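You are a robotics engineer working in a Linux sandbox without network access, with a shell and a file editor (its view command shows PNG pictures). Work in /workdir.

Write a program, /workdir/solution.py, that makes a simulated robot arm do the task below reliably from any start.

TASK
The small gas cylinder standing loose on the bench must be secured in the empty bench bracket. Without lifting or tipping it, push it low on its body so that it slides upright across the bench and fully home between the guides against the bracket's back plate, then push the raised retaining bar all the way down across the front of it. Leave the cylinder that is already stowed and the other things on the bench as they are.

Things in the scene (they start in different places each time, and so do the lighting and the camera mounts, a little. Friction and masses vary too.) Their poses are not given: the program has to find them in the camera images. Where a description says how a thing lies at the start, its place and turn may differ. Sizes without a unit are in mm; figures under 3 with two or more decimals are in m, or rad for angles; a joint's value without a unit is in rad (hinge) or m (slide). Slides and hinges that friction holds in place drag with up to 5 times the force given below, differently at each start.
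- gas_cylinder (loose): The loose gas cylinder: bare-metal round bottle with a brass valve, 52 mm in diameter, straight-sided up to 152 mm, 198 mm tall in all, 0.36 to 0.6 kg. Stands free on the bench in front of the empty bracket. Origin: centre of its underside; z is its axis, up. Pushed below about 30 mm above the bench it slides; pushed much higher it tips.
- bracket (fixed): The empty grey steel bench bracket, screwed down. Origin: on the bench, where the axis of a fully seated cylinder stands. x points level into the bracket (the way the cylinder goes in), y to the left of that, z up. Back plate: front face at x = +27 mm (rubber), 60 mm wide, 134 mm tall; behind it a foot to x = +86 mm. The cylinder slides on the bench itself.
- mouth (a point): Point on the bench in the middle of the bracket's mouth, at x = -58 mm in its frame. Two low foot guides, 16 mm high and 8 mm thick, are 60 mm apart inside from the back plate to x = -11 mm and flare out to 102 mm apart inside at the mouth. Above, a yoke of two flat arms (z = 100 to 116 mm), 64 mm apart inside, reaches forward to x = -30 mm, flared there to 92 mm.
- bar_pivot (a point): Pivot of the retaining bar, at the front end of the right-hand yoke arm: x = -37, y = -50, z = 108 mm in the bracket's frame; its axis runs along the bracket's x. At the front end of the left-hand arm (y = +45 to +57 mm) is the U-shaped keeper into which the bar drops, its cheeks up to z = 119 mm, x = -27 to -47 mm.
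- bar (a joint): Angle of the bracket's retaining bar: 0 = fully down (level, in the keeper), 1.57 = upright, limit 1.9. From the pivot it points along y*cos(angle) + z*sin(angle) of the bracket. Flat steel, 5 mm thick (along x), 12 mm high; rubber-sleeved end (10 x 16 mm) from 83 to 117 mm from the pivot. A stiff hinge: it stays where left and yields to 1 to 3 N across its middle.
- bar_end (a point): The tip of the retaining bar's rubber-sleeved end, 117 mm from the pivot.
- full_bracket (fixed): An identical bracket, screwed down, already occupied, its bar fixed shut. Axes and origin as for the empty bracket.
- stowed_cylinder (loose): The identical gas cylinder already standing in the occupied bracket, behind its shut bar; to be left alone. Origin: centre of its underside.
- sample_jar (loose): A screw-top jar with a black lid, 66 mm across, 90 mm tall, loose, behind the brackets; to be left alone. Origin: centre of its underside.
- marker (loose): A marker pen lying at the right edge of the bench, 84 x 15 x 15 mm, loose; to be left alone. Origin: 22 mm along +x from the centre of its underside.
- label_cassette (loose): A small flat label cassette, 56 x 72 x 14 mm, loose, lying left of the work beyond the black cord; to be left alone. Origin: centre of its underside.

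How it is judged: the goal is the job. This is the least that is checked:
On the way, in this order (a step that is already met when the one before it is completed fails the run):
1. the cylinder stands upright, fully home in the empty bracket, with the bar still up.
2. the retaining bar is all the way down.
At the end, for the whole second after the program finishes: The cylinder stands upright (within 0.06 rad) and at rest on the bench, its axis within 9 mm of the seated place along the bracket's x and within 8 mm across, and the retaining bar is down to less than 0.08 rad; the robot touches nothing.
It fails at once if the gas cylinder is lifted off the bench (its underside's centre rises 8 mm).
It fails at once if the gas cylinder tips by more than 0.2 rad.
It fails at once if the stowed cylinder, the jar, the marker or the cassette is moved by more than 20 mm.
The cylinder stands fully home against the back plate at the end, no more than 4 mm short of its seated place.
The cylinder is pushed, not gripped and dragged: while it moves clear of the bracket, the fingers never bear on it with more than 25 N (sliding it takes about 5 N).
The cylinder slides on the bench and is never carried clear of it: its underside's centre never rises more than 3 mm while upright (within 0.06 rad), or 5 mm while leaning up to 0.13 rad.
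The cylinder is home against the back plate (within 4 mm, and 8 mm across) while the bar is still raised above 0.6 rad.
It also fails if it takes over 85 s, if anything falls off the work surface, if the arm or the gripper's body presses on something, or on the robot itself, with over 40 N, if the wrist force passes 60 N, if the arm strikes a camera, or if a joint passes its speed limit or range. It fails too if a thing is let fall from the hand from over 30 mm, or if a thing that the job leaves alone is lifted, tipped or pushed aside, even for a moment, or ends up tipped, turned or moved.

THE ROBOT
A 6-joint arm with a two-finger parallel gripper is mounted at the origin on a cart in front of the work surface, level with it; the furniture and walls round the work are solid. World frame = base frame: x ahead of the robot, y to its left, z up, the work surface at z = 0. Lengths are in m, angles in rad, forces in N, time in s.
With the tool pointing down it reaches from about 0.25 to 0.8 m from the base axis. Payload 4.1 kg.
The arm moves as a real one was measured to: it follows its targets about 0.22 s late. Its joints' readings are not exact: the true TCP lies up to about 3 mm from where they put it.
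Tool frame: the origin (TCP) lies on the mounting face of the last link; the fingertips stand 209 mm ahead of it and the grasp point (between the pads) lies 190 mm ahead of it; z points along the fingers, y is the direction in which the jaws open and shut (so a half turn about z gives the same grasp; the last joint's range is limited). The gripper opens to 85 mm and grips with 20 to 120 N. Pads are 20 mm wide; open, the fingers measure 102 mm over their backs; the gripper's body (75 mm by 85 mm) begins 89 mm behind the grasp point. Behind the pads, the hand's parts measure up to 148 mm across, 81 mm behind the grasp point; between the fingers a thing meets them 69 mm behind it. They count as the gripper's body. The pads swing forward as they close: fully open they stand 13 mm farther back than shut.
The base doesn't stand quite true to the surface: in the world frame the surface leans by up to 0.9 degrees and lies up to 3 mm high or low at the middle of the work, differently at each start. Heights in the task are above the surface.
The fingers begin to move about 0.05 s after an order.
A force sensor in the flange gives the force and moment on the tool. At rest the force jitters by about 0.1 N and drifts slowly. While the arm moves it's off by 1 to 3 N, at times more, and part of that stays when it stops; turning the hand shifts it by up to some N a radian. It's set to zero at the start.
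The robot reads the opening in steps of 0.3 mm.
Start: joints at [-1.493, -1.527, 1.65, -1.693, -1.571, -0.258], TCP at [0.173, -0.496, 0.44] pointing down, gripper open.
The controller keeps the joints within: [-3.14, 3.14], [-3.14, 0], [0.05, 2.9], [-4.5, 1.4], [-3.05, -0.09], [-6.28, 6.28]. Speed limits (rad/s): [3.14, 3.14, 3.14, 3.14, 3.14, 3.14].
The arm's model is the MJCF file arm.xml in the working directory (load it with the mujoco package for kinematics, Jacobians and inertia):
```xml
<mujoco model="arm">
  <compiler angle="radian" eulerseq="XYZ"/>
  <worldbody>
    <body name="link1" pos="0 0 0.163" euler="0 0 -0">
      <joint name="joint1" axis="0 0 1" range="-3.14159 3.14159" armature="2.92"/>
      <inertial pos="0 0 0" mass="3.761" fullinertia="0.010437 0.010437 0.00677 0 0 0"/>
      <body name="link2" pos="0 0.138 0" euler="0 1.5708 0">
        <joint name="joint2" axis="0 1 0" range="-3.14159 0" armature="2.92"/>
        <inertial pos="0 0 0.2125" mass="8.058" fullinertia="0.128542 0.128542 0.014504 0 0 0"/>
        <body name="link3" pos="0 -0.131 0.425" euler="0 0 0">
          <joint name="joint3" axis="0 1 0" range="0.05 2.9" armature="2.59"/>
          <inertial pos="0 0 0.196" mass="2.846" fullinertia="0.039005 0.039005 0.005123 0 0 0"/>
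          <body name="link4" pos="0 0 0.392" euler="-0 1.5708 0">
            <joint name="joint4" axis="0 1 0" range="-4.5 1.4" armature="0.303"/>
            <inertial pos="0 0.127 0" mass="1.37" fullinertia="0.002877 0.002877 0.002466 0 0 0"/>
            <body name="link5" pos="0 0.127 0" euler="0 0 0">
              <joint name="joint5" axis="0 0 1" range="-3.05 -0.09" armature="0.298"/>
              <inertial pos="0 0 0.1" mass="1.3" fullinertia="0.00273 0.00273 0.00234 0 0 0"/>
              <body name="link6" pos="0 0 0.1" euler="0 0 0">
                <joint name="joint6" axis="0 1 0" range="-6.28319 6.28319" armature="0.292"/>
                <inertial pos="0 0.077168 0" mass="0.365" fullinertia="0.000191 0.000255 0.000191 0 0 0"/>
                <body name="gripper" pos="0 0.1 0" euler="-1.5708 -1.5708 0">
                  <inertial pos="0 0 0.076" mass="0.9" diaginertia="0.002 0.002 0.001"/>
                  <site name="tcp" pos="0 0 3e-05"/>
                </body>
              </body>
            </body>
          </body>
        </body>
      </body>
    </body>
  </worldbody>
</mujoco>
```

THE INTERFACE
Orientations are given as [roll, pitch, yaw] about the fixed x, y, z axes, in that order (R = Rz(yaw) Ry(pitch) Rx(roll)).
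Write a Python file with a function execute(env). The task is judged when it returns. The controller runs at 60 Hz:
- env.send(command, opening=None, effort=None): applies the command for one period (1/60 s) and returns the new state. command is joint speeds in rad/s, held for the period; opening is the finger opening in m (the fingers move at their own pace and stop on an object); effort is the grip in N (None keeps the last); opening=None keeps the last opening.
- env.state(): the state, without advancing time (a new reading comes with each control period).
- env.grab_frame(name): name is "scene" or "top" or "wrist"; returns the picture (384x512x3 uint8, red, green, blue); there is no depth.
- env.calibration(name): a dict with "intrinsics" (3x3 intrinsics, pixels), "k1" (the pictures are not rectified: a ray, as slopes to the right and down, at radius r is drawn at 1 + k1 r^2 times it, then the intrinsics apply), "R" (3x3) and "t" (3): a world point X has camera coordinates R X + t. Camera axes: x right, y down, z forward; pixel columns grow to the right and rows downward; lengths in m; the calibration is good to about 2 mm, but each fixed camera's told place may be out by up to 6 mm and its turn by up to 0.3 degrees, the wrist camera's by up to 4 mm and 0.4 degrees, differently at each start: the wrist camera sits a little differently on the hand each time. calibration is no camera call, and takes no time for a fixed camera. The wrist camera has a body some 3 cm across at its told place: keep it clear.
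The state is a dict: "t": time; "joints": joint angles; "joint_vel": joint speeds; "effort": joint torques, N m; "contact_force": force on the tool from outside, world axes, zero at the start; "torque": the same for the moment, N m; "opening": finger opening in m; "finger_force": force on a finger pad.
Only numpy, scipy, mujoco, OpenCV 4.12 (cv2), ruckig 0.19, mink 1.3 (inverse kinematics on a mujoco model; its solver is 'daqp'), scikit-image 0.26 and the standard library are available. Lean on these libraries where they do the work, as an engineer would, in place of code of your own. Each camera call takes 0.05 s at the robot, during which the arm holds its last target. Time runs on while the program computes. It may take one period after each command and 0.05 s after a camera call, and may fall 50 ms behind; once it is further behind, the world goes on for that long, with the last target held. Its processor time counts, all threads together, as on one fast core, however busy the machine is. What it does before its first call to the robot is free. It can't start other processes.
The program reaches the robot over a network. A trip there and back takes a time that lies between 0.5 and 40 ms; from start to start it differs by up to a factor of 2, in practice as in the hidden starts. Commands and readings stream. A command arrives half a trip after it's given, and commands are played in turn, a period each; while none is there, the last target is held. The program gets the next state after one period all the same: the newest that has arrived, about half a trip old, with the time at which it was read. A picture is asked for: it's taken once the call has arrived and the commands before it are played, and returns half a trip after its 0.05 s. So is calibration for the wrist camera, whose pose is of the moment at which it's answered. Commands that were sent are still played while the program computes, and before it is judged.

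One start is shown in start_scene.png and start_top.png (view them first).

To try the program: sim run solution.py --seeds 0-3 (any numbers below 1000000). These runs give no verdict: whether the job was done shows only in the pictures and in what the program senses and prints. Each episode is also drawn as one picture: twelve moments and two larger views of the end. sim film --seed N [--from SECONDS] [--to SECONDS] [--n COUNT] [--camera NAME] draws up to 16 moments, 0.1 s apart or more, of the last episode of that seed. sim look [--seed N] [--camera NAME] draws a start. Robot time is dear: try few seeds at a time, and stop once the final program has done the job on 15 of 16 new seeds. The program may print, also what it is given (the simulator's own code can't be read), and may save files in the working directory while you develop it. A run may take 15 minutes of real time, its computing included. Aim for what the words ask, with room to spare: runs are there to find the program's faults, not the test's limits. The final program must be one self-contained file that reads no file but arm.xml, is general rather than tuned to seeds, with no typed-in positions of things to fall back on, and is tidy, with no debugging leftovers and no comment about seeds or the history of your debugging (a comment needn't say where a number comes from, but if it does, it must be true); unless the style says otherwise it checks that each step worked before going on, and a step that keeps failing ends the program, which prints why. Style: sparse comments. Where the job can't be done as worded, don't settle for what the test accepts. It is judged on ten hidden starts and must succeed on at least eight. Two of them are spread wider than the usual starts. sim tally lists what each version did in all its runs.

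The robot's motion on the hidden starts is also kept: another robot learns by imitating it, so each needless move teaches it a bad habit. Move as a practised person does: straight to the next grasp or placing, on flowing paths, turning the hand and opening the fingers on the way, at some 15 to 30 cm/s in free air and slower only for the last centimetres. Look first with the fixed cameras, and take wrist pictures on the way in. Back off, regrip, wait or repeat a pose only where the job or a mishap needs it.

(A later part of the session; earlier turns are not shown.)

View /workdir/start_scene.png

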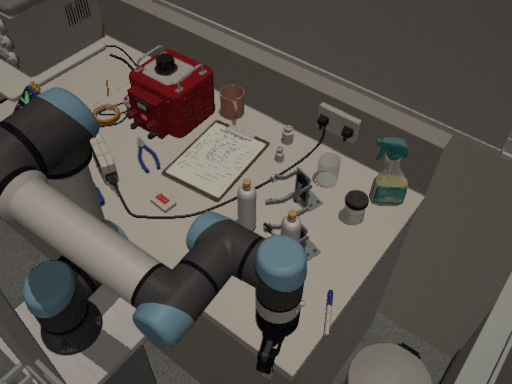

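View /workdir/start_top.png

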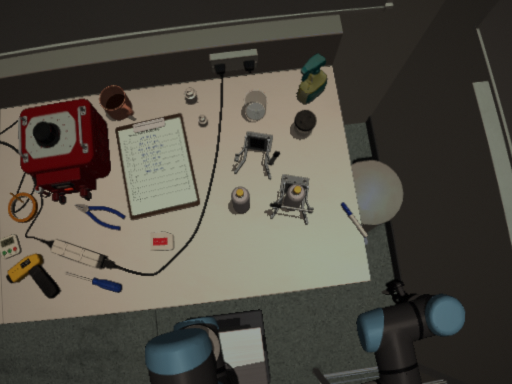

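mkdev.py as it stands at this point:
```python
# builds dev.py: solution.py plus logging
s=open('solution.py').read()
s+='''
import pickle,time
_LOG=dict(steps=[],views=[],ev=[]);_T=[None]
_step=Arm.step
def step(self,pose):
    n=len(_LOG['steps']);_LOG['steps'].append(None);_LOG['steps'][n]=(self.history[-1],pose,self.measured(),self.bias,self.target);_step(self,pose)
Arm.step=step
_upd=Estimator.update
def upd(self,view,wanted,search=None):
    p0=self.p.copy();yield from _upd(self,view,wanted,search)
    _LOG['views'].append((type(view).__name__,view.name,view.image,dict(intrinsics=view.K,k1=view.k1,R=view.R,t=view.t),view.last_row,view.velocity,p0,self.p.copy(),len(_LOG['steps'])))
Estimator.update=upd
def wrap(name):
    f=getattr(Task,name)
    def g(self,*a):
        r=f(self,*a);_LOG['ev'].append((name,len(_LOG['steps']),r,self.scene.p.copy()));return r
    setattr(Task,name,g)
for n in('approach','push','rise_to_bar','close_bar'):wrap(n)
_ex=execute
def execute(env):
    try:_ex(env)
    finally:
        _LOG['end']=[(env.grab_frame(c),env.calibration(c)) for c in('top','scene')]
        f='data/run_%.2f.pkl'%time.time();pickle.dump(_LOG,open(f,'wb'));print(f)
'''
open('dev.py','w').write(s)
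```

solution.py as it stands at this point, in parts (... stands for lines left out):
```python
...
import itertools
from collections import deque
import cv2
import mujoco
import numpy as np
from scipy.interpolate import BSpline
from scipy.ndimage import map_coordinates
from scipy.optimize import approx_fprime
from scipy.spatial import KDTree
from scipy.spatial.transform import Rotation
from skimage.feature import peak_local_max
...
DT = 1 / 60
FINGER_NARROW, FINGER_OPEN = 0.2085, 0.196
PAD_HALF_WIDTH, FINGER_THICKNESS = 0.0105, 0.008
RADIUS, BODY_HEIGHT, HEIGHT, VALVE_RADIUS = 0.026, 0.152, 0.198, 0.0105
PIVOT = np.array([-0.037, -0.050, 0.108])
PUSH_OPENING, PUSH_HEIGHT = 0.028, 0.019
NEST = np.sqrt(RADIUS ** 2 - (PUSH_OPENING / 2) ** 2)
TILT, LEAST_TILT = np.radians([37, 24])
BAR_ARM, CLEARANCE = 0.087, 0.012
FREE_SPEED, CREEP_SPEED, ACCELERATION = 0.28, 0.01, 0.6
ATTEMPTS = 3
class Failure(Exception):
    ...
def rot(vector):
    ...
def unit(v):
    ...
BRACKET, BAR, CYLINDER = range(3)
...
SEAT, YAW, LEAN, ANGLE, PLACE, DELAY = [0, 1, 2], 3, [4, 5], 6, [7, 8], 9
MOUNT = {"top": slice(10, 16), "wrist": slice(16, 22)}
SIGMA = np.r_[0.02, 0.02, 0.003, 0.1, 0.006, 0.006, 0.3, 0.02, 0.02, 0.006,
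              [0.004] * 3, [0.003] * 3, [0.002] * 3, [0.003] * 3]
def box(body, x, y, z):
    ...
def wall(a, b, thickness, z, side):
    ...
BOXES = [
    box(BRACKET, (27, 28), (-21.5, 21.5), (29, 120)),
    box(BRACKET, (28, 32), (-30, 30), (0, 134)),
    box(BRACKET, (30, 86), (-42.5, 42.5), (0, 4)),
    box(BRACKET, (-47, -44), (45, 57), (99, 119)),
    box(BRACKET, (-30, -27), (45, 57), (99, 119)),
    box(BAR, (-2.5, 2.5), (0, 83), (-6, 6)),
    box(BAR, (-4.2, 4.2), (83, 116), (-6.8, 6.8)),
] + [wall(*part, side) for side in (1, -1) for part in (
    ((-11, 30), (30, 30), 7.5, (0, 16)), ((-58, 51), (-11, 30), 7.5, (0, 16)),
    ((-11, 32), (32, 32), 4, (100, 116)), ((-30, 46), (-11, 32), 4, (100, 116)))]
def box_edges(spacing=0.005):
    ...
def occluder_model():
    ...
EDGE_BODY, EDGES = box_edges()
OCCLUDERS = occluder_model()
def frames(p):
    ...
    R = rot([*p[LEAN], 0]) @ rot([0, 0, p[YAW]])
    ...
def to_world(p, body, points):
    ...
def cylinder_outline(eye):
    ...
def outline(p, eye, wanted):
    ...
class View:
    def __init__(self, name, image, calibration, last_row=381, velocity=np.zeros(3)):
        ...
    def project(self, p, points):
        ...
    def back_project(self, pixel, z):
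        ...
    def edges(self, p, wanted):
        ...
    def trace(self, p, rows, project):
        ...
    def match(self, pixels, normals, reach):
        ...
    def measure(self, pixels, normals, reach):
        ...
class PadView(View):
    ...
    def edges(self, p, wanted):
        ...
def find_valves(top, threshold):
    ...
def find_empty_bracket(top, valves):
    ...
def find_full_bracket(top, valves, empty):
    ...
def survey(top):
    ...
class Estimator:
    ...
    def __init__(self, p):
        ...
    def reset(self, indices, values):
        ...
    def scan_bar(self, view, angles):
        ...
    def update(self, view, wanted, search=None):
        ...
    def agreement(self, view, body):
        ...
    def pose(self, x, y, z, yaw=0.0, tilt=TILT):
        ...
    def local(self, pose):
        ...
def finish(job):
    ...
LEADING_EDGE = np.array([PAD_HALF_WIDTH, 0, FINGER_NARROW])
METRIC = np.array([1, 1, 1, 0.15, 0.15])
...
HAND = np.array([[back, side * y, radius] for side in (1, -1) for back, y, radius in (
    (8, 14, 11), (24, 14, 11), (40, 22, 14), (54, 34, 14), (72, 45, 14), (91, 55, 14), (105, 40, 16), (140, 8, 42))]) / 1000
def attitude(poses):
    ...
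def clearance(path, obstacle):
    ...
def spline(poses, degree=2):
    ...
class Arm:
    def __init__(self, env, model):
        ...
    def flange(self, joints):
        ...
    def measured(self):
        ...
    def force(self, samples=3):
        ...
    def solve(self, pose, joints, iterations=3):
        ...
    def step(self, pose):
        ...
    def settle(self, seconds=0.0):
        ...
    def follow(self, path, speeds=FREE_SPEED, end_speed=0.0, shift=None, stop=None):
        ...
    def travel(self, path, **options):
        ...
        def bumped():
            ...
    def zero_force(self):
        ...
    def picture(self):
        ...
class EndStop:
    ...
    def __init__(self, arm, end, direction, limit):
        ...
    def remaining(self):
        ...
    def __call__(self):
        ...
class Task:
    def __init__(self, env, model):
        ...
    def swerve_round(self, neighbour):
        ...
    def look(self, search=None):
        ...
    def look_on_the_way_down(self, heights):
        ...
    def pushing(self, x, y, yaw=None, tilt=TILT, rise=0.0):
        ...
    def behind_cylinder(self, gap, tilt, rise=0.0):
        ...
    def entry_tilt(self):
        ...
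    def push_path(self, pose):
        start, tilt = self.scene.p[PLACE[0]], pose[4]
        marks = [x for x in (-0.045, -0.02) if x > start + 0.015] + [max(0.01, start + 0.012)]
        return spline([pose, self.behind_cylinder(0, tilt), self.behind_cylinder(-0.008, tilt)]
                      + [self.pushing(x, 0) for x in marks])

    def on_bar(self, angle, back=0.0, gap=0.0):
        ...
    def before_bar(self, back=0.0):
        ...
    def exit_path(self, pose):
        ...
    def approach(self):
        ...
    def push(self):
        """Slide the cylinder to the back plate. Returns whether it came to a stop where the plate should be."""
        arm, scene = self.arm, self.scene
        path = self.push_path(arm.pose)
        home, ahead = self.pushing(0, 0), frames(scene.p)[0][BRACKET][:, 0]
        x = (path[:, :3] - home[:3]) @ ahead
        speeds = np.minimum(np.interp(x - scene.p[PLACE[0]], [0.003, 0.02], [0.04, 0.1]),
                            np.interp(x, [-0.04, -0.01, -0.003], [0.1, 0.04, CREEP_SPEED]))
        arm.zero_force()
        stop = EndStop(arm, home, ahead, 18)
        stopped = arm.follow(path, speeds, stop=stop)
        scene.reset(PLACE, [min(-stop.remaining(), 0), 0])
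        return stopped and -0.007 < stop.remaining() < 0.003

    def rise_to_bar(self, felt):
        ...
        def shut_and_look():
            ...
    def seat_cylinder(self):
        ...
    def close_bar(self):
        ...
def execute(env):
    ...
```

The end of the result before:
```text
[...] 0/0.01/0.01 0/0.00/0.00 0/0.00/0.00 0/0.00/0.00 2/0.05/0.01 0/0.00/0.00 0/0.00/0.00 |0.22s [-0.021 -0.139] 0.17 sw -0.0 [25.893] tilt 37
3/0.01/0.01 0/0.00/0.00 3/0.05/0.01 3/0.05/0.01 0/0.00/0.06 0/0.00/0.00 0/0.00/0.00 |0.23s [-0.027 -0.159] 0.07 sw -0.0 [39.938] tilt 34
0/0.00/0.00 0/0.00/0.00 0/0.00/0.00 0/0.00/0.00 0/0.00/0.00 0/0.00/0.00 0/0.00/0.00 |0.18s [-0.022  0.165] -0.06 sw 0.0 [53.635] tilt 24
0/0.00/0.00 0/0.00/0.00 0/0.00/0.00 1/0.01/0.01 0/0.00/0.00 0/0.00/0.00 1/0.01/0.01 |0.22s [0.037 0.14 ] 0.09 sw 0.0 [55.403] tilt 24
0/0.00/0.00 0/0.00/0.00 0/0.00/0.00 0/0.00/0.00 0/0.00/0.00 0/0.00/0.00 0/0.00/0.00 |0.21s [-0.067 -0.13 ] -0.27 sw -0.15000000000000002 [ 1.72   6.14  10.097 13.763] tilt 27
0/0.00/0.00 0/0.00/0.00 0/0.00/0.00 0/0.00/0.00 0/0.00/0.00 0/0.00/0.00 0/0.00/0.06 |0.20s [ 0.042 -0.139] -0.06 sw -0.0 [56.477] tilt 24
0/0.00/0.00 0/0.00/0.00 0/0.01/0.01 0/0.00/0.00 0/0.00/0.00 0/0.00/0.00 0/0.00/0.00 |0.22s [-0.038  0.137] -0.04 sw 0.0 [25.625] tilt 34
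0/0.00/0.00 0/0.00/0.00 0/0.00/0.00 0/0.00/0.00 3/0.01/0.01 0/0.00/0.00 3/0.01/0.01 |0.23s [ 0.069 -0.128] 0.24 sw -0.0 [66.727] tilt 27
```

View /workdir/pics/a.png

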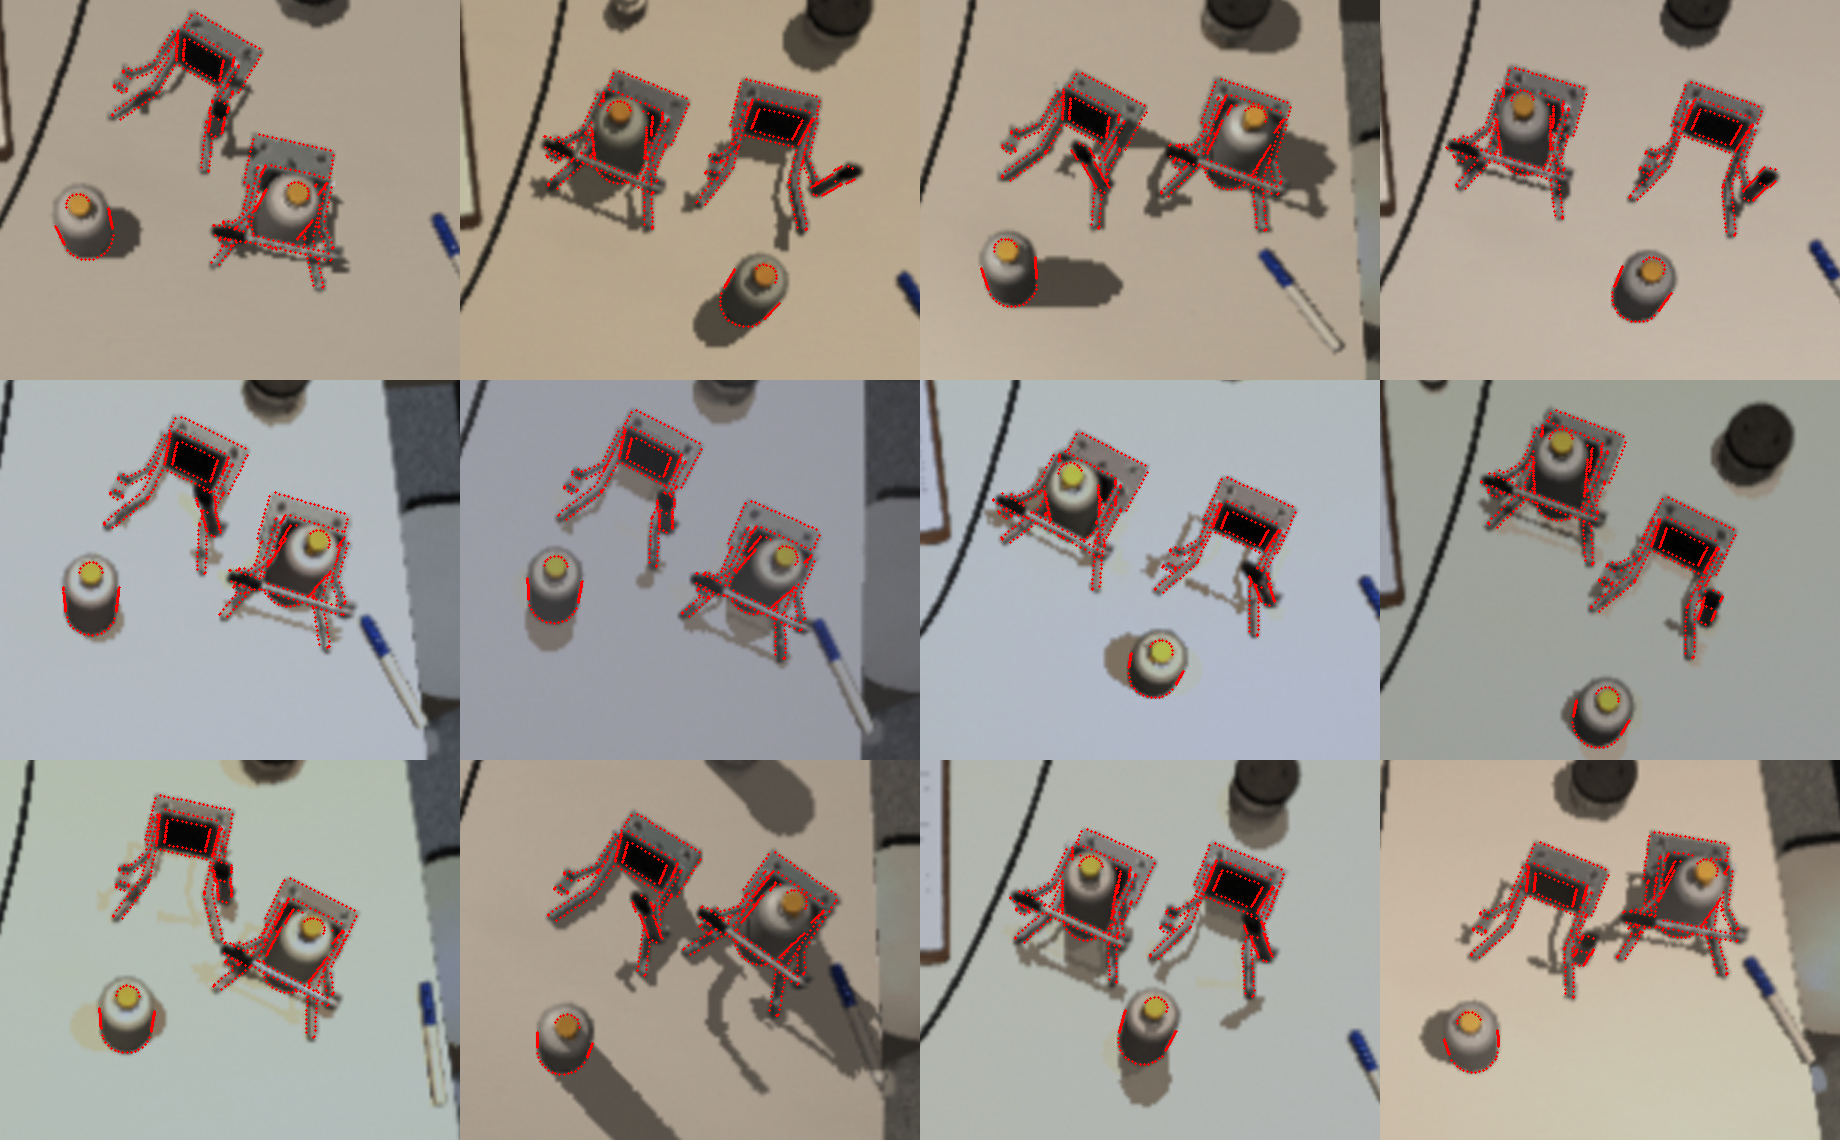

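```bash
cd /workdir; python mkdev.py; sim run dev.py --seeds 5,7,8,11 | grep -v '^ *$'; python an.py 4 | grep -v 'wrist 1'; cat > worst.py <<'E'
from solution import *
import solution,pickle,glob
D=pickle.load(open(sorted(glob.glob('data/start_*'))[8],'rb'))
class E:
    def state(s):return D['state']
    def calibration(s,n):return D[n][1]
    def grab_frame(s,n):return D[n][0]
k=Task(E(),mujoco.MjModel.from_xml_path('arm.xml'))
solution.HAND=np.array([[b,s*y,r] for s in(1,-1) for b,y,r in((5,0,10.5),(15,0,10.5),(28,0,11),(40,9,14),(52,21,14),(70,38,14),(87,52,14),(105,40,16),(140,8,42))])/1000
def cyl(c): return [[c[0]+r*np.cos(a),c[1]+r*np.sin(a),z] for a in np.arange(0,6.28,.1) for z in np.arange(0,.199,.002) for r in [np.interp(z,[.152,.165,.175,.18],[.026,.022,.012,.011])]]
for a in(1.1,1.3,1.57,1.75,1.9):
    k.scene.p[ANGLE]=a;ex=k.exit_path(k.pushing(0,0));sw=spline([ex[-1],k.before_bar()]+[k.on_bar(x) for x in np.linspace(a,0,18)])
    P=np.r_[ex[ex[:,2]>.12],sw];o=[]
    for c in((-.07,-.128),(-.04,-.128),(-.09,-.125),(-.07,.128),(0,0)):
        o.append(clearance(P,KDTree(to_world(k.scene.p,np.zeros(len(cyl(c)),int),np.array(cyl(c))))))
    own=KDTree(to_world(k.scene.p,EDGE_BODY,EDGES[:,0]))
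    print(a,np.round(np.array(o)*1e3,1),'own bracket+bar on exit %.1f, lead-in %.1f'%(1e3*clearance(ex[ex[:,2]>.04],own),1e3*clearance(sw[:20],own)))
E
python worst.py
```

```text
seed 5: ran (12.07 s, 0.18 s of it while the program computed)
  peaks (forces smoothed over 0.04 s; joint_speed as a share of its limit): {'wrist_N': 16.8, 'joint_speed': 0.37}
  printed:
    Done: the cylinder is home and the bar is down.
    data/run_1799214757.38.pkl
seed 7: ran (12.42 s, 0.25 s of it while the program computed)
  peaks (forces smoothed over 0.04 s; joint_speed as a share of its limit): {'wrist_N': 14.45, 'joint_speed': 0.35}
  printed:
    Done: the cylinder is home and the bar is down.
    data/run_1799214758.17.pkl
seed 8: ran (12.66 s, 0.23 s of it while the program computed)
  peaks (forces smoothed over 0.04 s; joint_speed as a share of its limit): {'wrist_N': 12.5, 'joint_speed': 0.35}
  printed:
    Done: the cylinder is home and the bar is down.
    data/run_1799214762.23.pkl
seed 11: ran (12.52 s, 0.23 s of it while the program computed)
  peaks (forces smoothed over 0.04 s; joint_speed as a share of its limit): {'wrist_N': 13.68, 'joint_speed': 0.4}
  printed:
    Done: the cylinder is home and the bar is down.
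    data/run_1799214759.73.pkl
seed 5 drawn, picture: /workdir/pics/film_22_5.png
seed 7 drawn, picture: /workdir/pics/film_22_7.png
seed 8 drawn, picture: /workdir/pics/film_22_8.png
seed 11 drawn, picture: /workdir/pics/film_22_11.png
4 run
== data/run_1799214757.38.pkl T 0.0..10.5 q3max 2.68 gaps [358.3  91.7  91.7  91.7]
   top 0 seat [ 501.1 -311.3    0.1] yaw,lean,bar [-471.4    1.5   -1.5 1359.9] cyl [-133.7   23.8] delay 0.0 v 0.00 agree [ 84.  98. 100.]
   top 0 seat [ 556.9 -154.4    0. ] yaw,lean,bar [-530.9    0.7   -1.   147.8] cyl [2.3 2. ] delay 0.0 v 0.00 agree [84. 88. 88.]
   wrist 402 seat [ 507.6 -311.1   -4.9] yaw,lean,bar [-459.5    9.5   -0.3 1331.4] cyl [-0.4  0.8] delay 5.9 v 0.26 agree [82. 18. 95.]
   wrist 599 seat [ 507.9 -311.3   -4.9] yaw,lean,bar [-459.2    9.6    0.   -27.1] cyl [-0.4  0.9] delay 0.9 v 0.05 agree [87. 89. 78.]
   approach None t 3.1 tip [-173.6   31.6   27.8] tilt 24 Fmin [-3.3 -3.4 -2.2] Fmax [1.1 1.  1.9] zmin 28.9
   push True t 6.2 tip [-17.8  -0.   18.5] tilt 37 Fmin [-10.4  -1.1  -1.8] Fmax [0.3 2.  2.6] zmin 18.5
   rise_to_bar None t 7.6 tip [-65.3 -33.5 200.7] tilt 37 Fmin [-19.   -2.3  -3.1] Fmax [0.8 0.9 4.5] zmin 20.1
   close_bar None t 10.5 tip [-72.9  28.5 166.2] tilt 37 Fmin [-3.8 -1.4 -1.7] Fmax [ 1.3  1.6 10.5] zmin 124.9
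== data/run_1799214758.17.pkl T 0.0..10.9 q3max 2.65 gaps [400.   83.3  75.   83.3]
   top 0 seat [ 558.1 -290.     0.4] yaw,lean,bar [-474.6    2.5   -3.  1522.8] cyl [-156.9   -0.3] delay 0.0 v 0.00 agree [ 82. 100. 100.]
   top 0 seat [ 655.5 -182.2    0.1] yaw,lean,bar [-386.1   -0.8   -0.7   25. ] cyl [0.5 0.9] delay 0.0 v 0.00 agree [83. 80. 74.]
   wrist 412 seat [ 559.9 -288.4   -2.5] yaw,lean,bar [-474.     8.5   -1.1 1506.9] cyl [-1.6  1. ] delay 1.3 v 0.26 agree [79. 68. 81.]
   wrist 621 seat [ 559.7 -288.8   -2.3] yaw,lean,bar [-473.4    8.7   -1.1  -32.7] cyl [-1.3  1.2] delay 0.1 v 0.04 agree [85. 85. 88.]
   approach None t 3.2 tip [-196.4   -2.8   27.5] tilt 24 Fmin [-3.7 -2.3 -2.2] Fmax [1.4 2.7 2.4] zmin 28.5
   push True t 6.4 tip [-17.7  -0.   18.7] tilt 37 Fmin [-10.5  -1.8  -0.1] Fmax [0.5 1.5 4. ] zmin 18.7
   rise_to_bar None t 7.8 tip [-63.8 -46.  206.7] tilt 37 Fmin [-15.8  -1.1  -0.8] Fmax [0.8 2.3 6.8] zmin 19.5
   close_bar None t 10.9 tip [-72.8  29.  166.2] tilt 37 Fmin [-4.4 -4.2 -1.1] Fmax [ 1.2  0.5 12.1] zmin 124.6
== data/run_1799214759.73.pkl T 0.0..11.0 q3max 2.73 gaps [391.7  83.3  83.3  83.3]
   top 0 seat [ 540.8 -246.2   -0. ] yaw,lean,bar [-553.2   -3.6   -0.7 1342.6] cyl [-161.8  -27.4] delay 0.0 v 0.00 agree [ 80.  98. 100.]
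   top 0 seat [ 503.1 -386.5   -0.3] yaw,lean,bar [-609.7    0.3   -0.6   71.8] cyl [ 0.7 -0.3] delay 0.0 v 0.00 agree [77. 86. 64.]
   wrist 424 seat [ 553.5 -245.9   -4.2] yaw,lean,bar [-549.7   -6.8   -2.  1319.6] cyl [0.3 0.7] delay 0.8 v 0.26 agree [80. 70. 70.]
   wrist 626 seat [ 553.3 -246.3   -4.2] yaw,lean,bar [-548.5   -6.7   -2.   -50.9] cyl [0.1 0.7] delay 0.1 v 0.04 agree [83. 91. 32.]
   approach None t 3.2 tip [-201.5  -34.3   27.9] tilt 24 Fmin [-1.9 -1.9 -2.2] Fmax [2.1 1.6 2.9] zmin 28.9
   push True t 6.6 tip [-17.6   0.   18.6] tilt 37 Fmin [-10.4  -1.8  -1. ] Fmax [0.7 0.9 3. ] zmin 18.7
   rise_to_bar None t 8.0 tip [-64.7 -33.5 201. ] tilt 37 Fmin [-15.5  -1.   -2.7] Fmax [1.2 1.6 5.2] zmin 19.1
   close_bar None t 11.0 tip [-72.7  29.2 165.7] tilt 37 Fmin [-3.3 -4.7 -2. ] Fmax [ 2.2  1.5 12.3] zmin 124.1
== data/run_1799214762.23.pkl T 0.0..11.1 q3max 2.62 gaps [375.   83.3  83.3  75. ]
   top 0 seat [ 616.2 -251.4    0.3] yaw,lean,bar [-311.6   -0.1   -0.3 1472.4] cyl [-166.5   20.2] delay 0.0 v 0.00 agree [ 87. 100. 100.]
   top 0 seat [ 513.1 -354.5    0.2] yaw,lean,bar [-576.3   -0.7    0.4   74.7] cyl [-1.8 -2.2] delay 0.0 v 0.00 agree [86. 72. 77.]
   wrist 429 seat [ 620.2 -247.5   -3.6] yaw,lean,bar [-304.6   -1.9    4.8 1476.2] cyl [-0.7  0.2] delay 3.6 v 0.26 agree [82. 80. 71.]
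   wrist 636 seat [ 620.1 -247.9   -3.3] yaw,lean,bar [-304.5   -1.8    4.6  -33.3] cyl [-0.5  0.3] delay 0.0 v 0.04 agree [91. 89. 72.]
   approach None t 3.3 tip [-205.8   26.3   28.1] tilt 27 Fmin [-0.6 -1.8 -1.4] Fmax [3.8 2.9 2. ] zmin 29.2
   push True t 6.7 tip [-17.8   3.2  18.5] tilt 37 Fmin [-10.6  -1.1  -0.5] Fmax [0.7 1.4 2.8] zmin 18.6
   rise_to_bar None t 8.1 tip [-64.  -42.  205.4] tilt 37 Fmin [-12.2  -1.2  -1.9] Fmax [1.  2.3 3.5] zmin 19.6
   close_bar None t 11.1 tip [-72.9  28.7 165.9] tilt 37 Fmin [-4.8 -3.9 -2. ] Fmax [ 2.1  1.1 12. ] zmin 124.4
1.1 [60.3 67.2 57.4 23.6  9.4] own bracket+bar on exit 30.1, lead-in 6.4
1.3 [55.  56.6 53.3 23.6  9.4] own bracket+bar on exit 26.7, lead-in 6.4
1.57 [33.1 34.7 34.4 23.6  9.4] own bracket+bar on exit 23.6, lead-in 4.3
1.75 [19.3 20.6 22.  23.6  9.4] own bracket+bar on exit 22.7, lead-in 4.1
1.9 [ 8.1  8.7 11.8 23.6  9.4] own bracket+bar on exit 22.0, lead-in 3.2
```

```bash
cd /workdir; python - <<'E'
s=open('solution.py').read()
def rep(a,b):
    global s
    assert s.count(a)==1,a
    s=s.replace(a,b)
rep("[max(0.01, start + 0.012)]","[max(0.013, start + 0.012)]")
rep("stopped and -0.007 < stop.remaining() < 0.003","stopped and stop.remaining() < 0.002")
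rep("[-0.04, -0.01, -0.003]","[-0.04, -0.009, -0.002]")
open('solution.py','w').write(s)
E
python mkdev.py; cp dev.py fault.py; cat >> fault.py <<'E'
_call=EndStop.__call__;_done=set()
def call(self):
    if self.limit not in _done and self.remaining()<0.03: _done.add(self.limit);return True
    return _call(self)
EndStop.__call__=call
E
cp pics/a.png pics/b.png; sim film --seed 8 --from 5 --to 10.5 --n 12 --camera top; sim run fault.py --seeds 0;python an.py 1
```

View /workdir/pics/film_22_11.png

View /workdir/pics/b.png

```text
picture: /workdir/pics/part_0_8.png
seed 0: ran (18.12 s, 0.26 s of it while the program computed)
  peaks (forces smoothed over 0.04 s; joint_speed as a share of its limit): {'wrist_N': 16.37, 'joint_speed': 0.36}
  printed:
    The cylinder is not home: 26 mm short, 2 mm across, end stop felt: False.
    The bar is not confirmed down: seen at 0.04 rad, end stop felt: False.
    Done: the cylinder is home and the bar is down.
    data/run_1799214822.32.pkl
seed 0 drawn, picture: /workdir/pics/film_23_0.png
1 run
== data/run_1799214822.32.pkl T 0.0..16.6 q3max 2.65 gaps [358.3  83.3  83.3  83.3  83.3  83.3  83.4  83.3  66.7]
   top 0 seat [ 608.4 -201.6    0.1] yaw,lean,bar [-543.9   -1.4    1.5 1560.3] cyl [-173.9   15.3] delay 0.0 v 0.00 agree [87. 98. 81.]
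   top 0 seat [ 477.2 -294.4    0.1] yaw,lean,bar [-227.2    1.6   -0.7   68.1] cyl [-0.5  0.6] delay 0.0 v 0.00 agree [76. 64. 66.]
   wrist 136 seat [ 605.9 -198.     0. ] yaw,lean,bar [-531.1    1.8    1.2 1566.5] cyl [-173.5   14.4] delay -0.3 v 0.23 agree [ 88. 100.  73.]
   wrist 164 seat [ 607.6 -196.4    0.5] yaw,lean,bar [-529.5    4.     1.1 1565.3] cyl [-173.6   14.2] delay 8.1 v 0.25 agree [93.  0. 78.]
   wrist 366 seat [ 607.1 -198.2   -0.9] yaw,lean,bar [-531.8    4.     2.2 1572.7] cyl [-25.6   2.1] delay 2.8 v 0.26 agree [87. 93. 84.]
   wrist 436 seat [ 606.7 -198.9   -0.5] yaw,lean,bar [-532.2    4.5    1.7 1574.1] cyl [-25.5   2.2] delay 5.2 v 0.21 agree [ 85. 100.  78.]
   wrist 456 seat [ 607.  -198.7    0.2] yaw,lean,bar [-532.4    4.7    1.6 1574.8] cyl [-25.3   2.2] delay 5.1 v 0.25 agree [87. 92. 79.]
   wrist 625 seat [ 607.2 -198.6   -0.4] yaw,lean,bar [-532.1    4.7    2.  1580.5] cyl [-1.   0.6] delay 4.1 v 0.26 agree [84. 78. 84.]
   wrist 783 seat [ 607.1 -198.6   -0.2] yaw,lean,bar [-532.     4.7    1.9  205.9] cyl [-0.9  0.7] delay -0.3 v 0.04 agree [86. 96. 62.]
   wrist 946 seat [ 607.2 -198.7   -0.1] yaw,lean,bar [-531.8    4.7    1.7  -23. ] cyl [-0.8  0.7] delay 0.2 v 0.04 agree [84. 91. 30.]
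   approach None t 3.6 tip [-211.8   17.1   27. ] tilt 29 Fmin [-3.7 -4.3 -4.4] Fmax [1.2 1.2 0.9] zmin 28.0
   push False t 5.6 tip [-50.9   0.2  18.8] tilt 37 Fmin [-4.8 -1.7 -1.3] Fmax [0.6 1.3 2.4] zmin 18.7
   rise_to_bar None t 7.0 tip [-93.3 -49.7 207.1] tilt 37 Fmin [-3.3 -3.1 -1.6] Fmax [2.1 1.3 2. ] zmin 20.1
   approach None t 8.6 tip [-64.2   3.4  27.4] tilt 37 Fmin [-1.2 -2.2 -1.4] Fmax [1.7 1.2 2. ] zmin 28.4
   push True t 10.1 tip [-19.9   1.   18.8] tilt 37 Fmin [-11.3  -1.   -0.4] Fmax [1.2 1.1 4.9] zmin 18.8
   rise_to_bar None t 11.6 tip [-63.6 -52.6 208.7] tilt 37 Fmin [-16.6  -2.2  -1.3] Fmax [1.7 1.3 7.8] zmin 19.2
   close_bar None t 16.6 tip [-73.4  29.6 165.3] tilt 37 Fmin [-12.   -2.2  -1.6] Fmax [ 1.9  2.4 10.9] zmin 123.6
```

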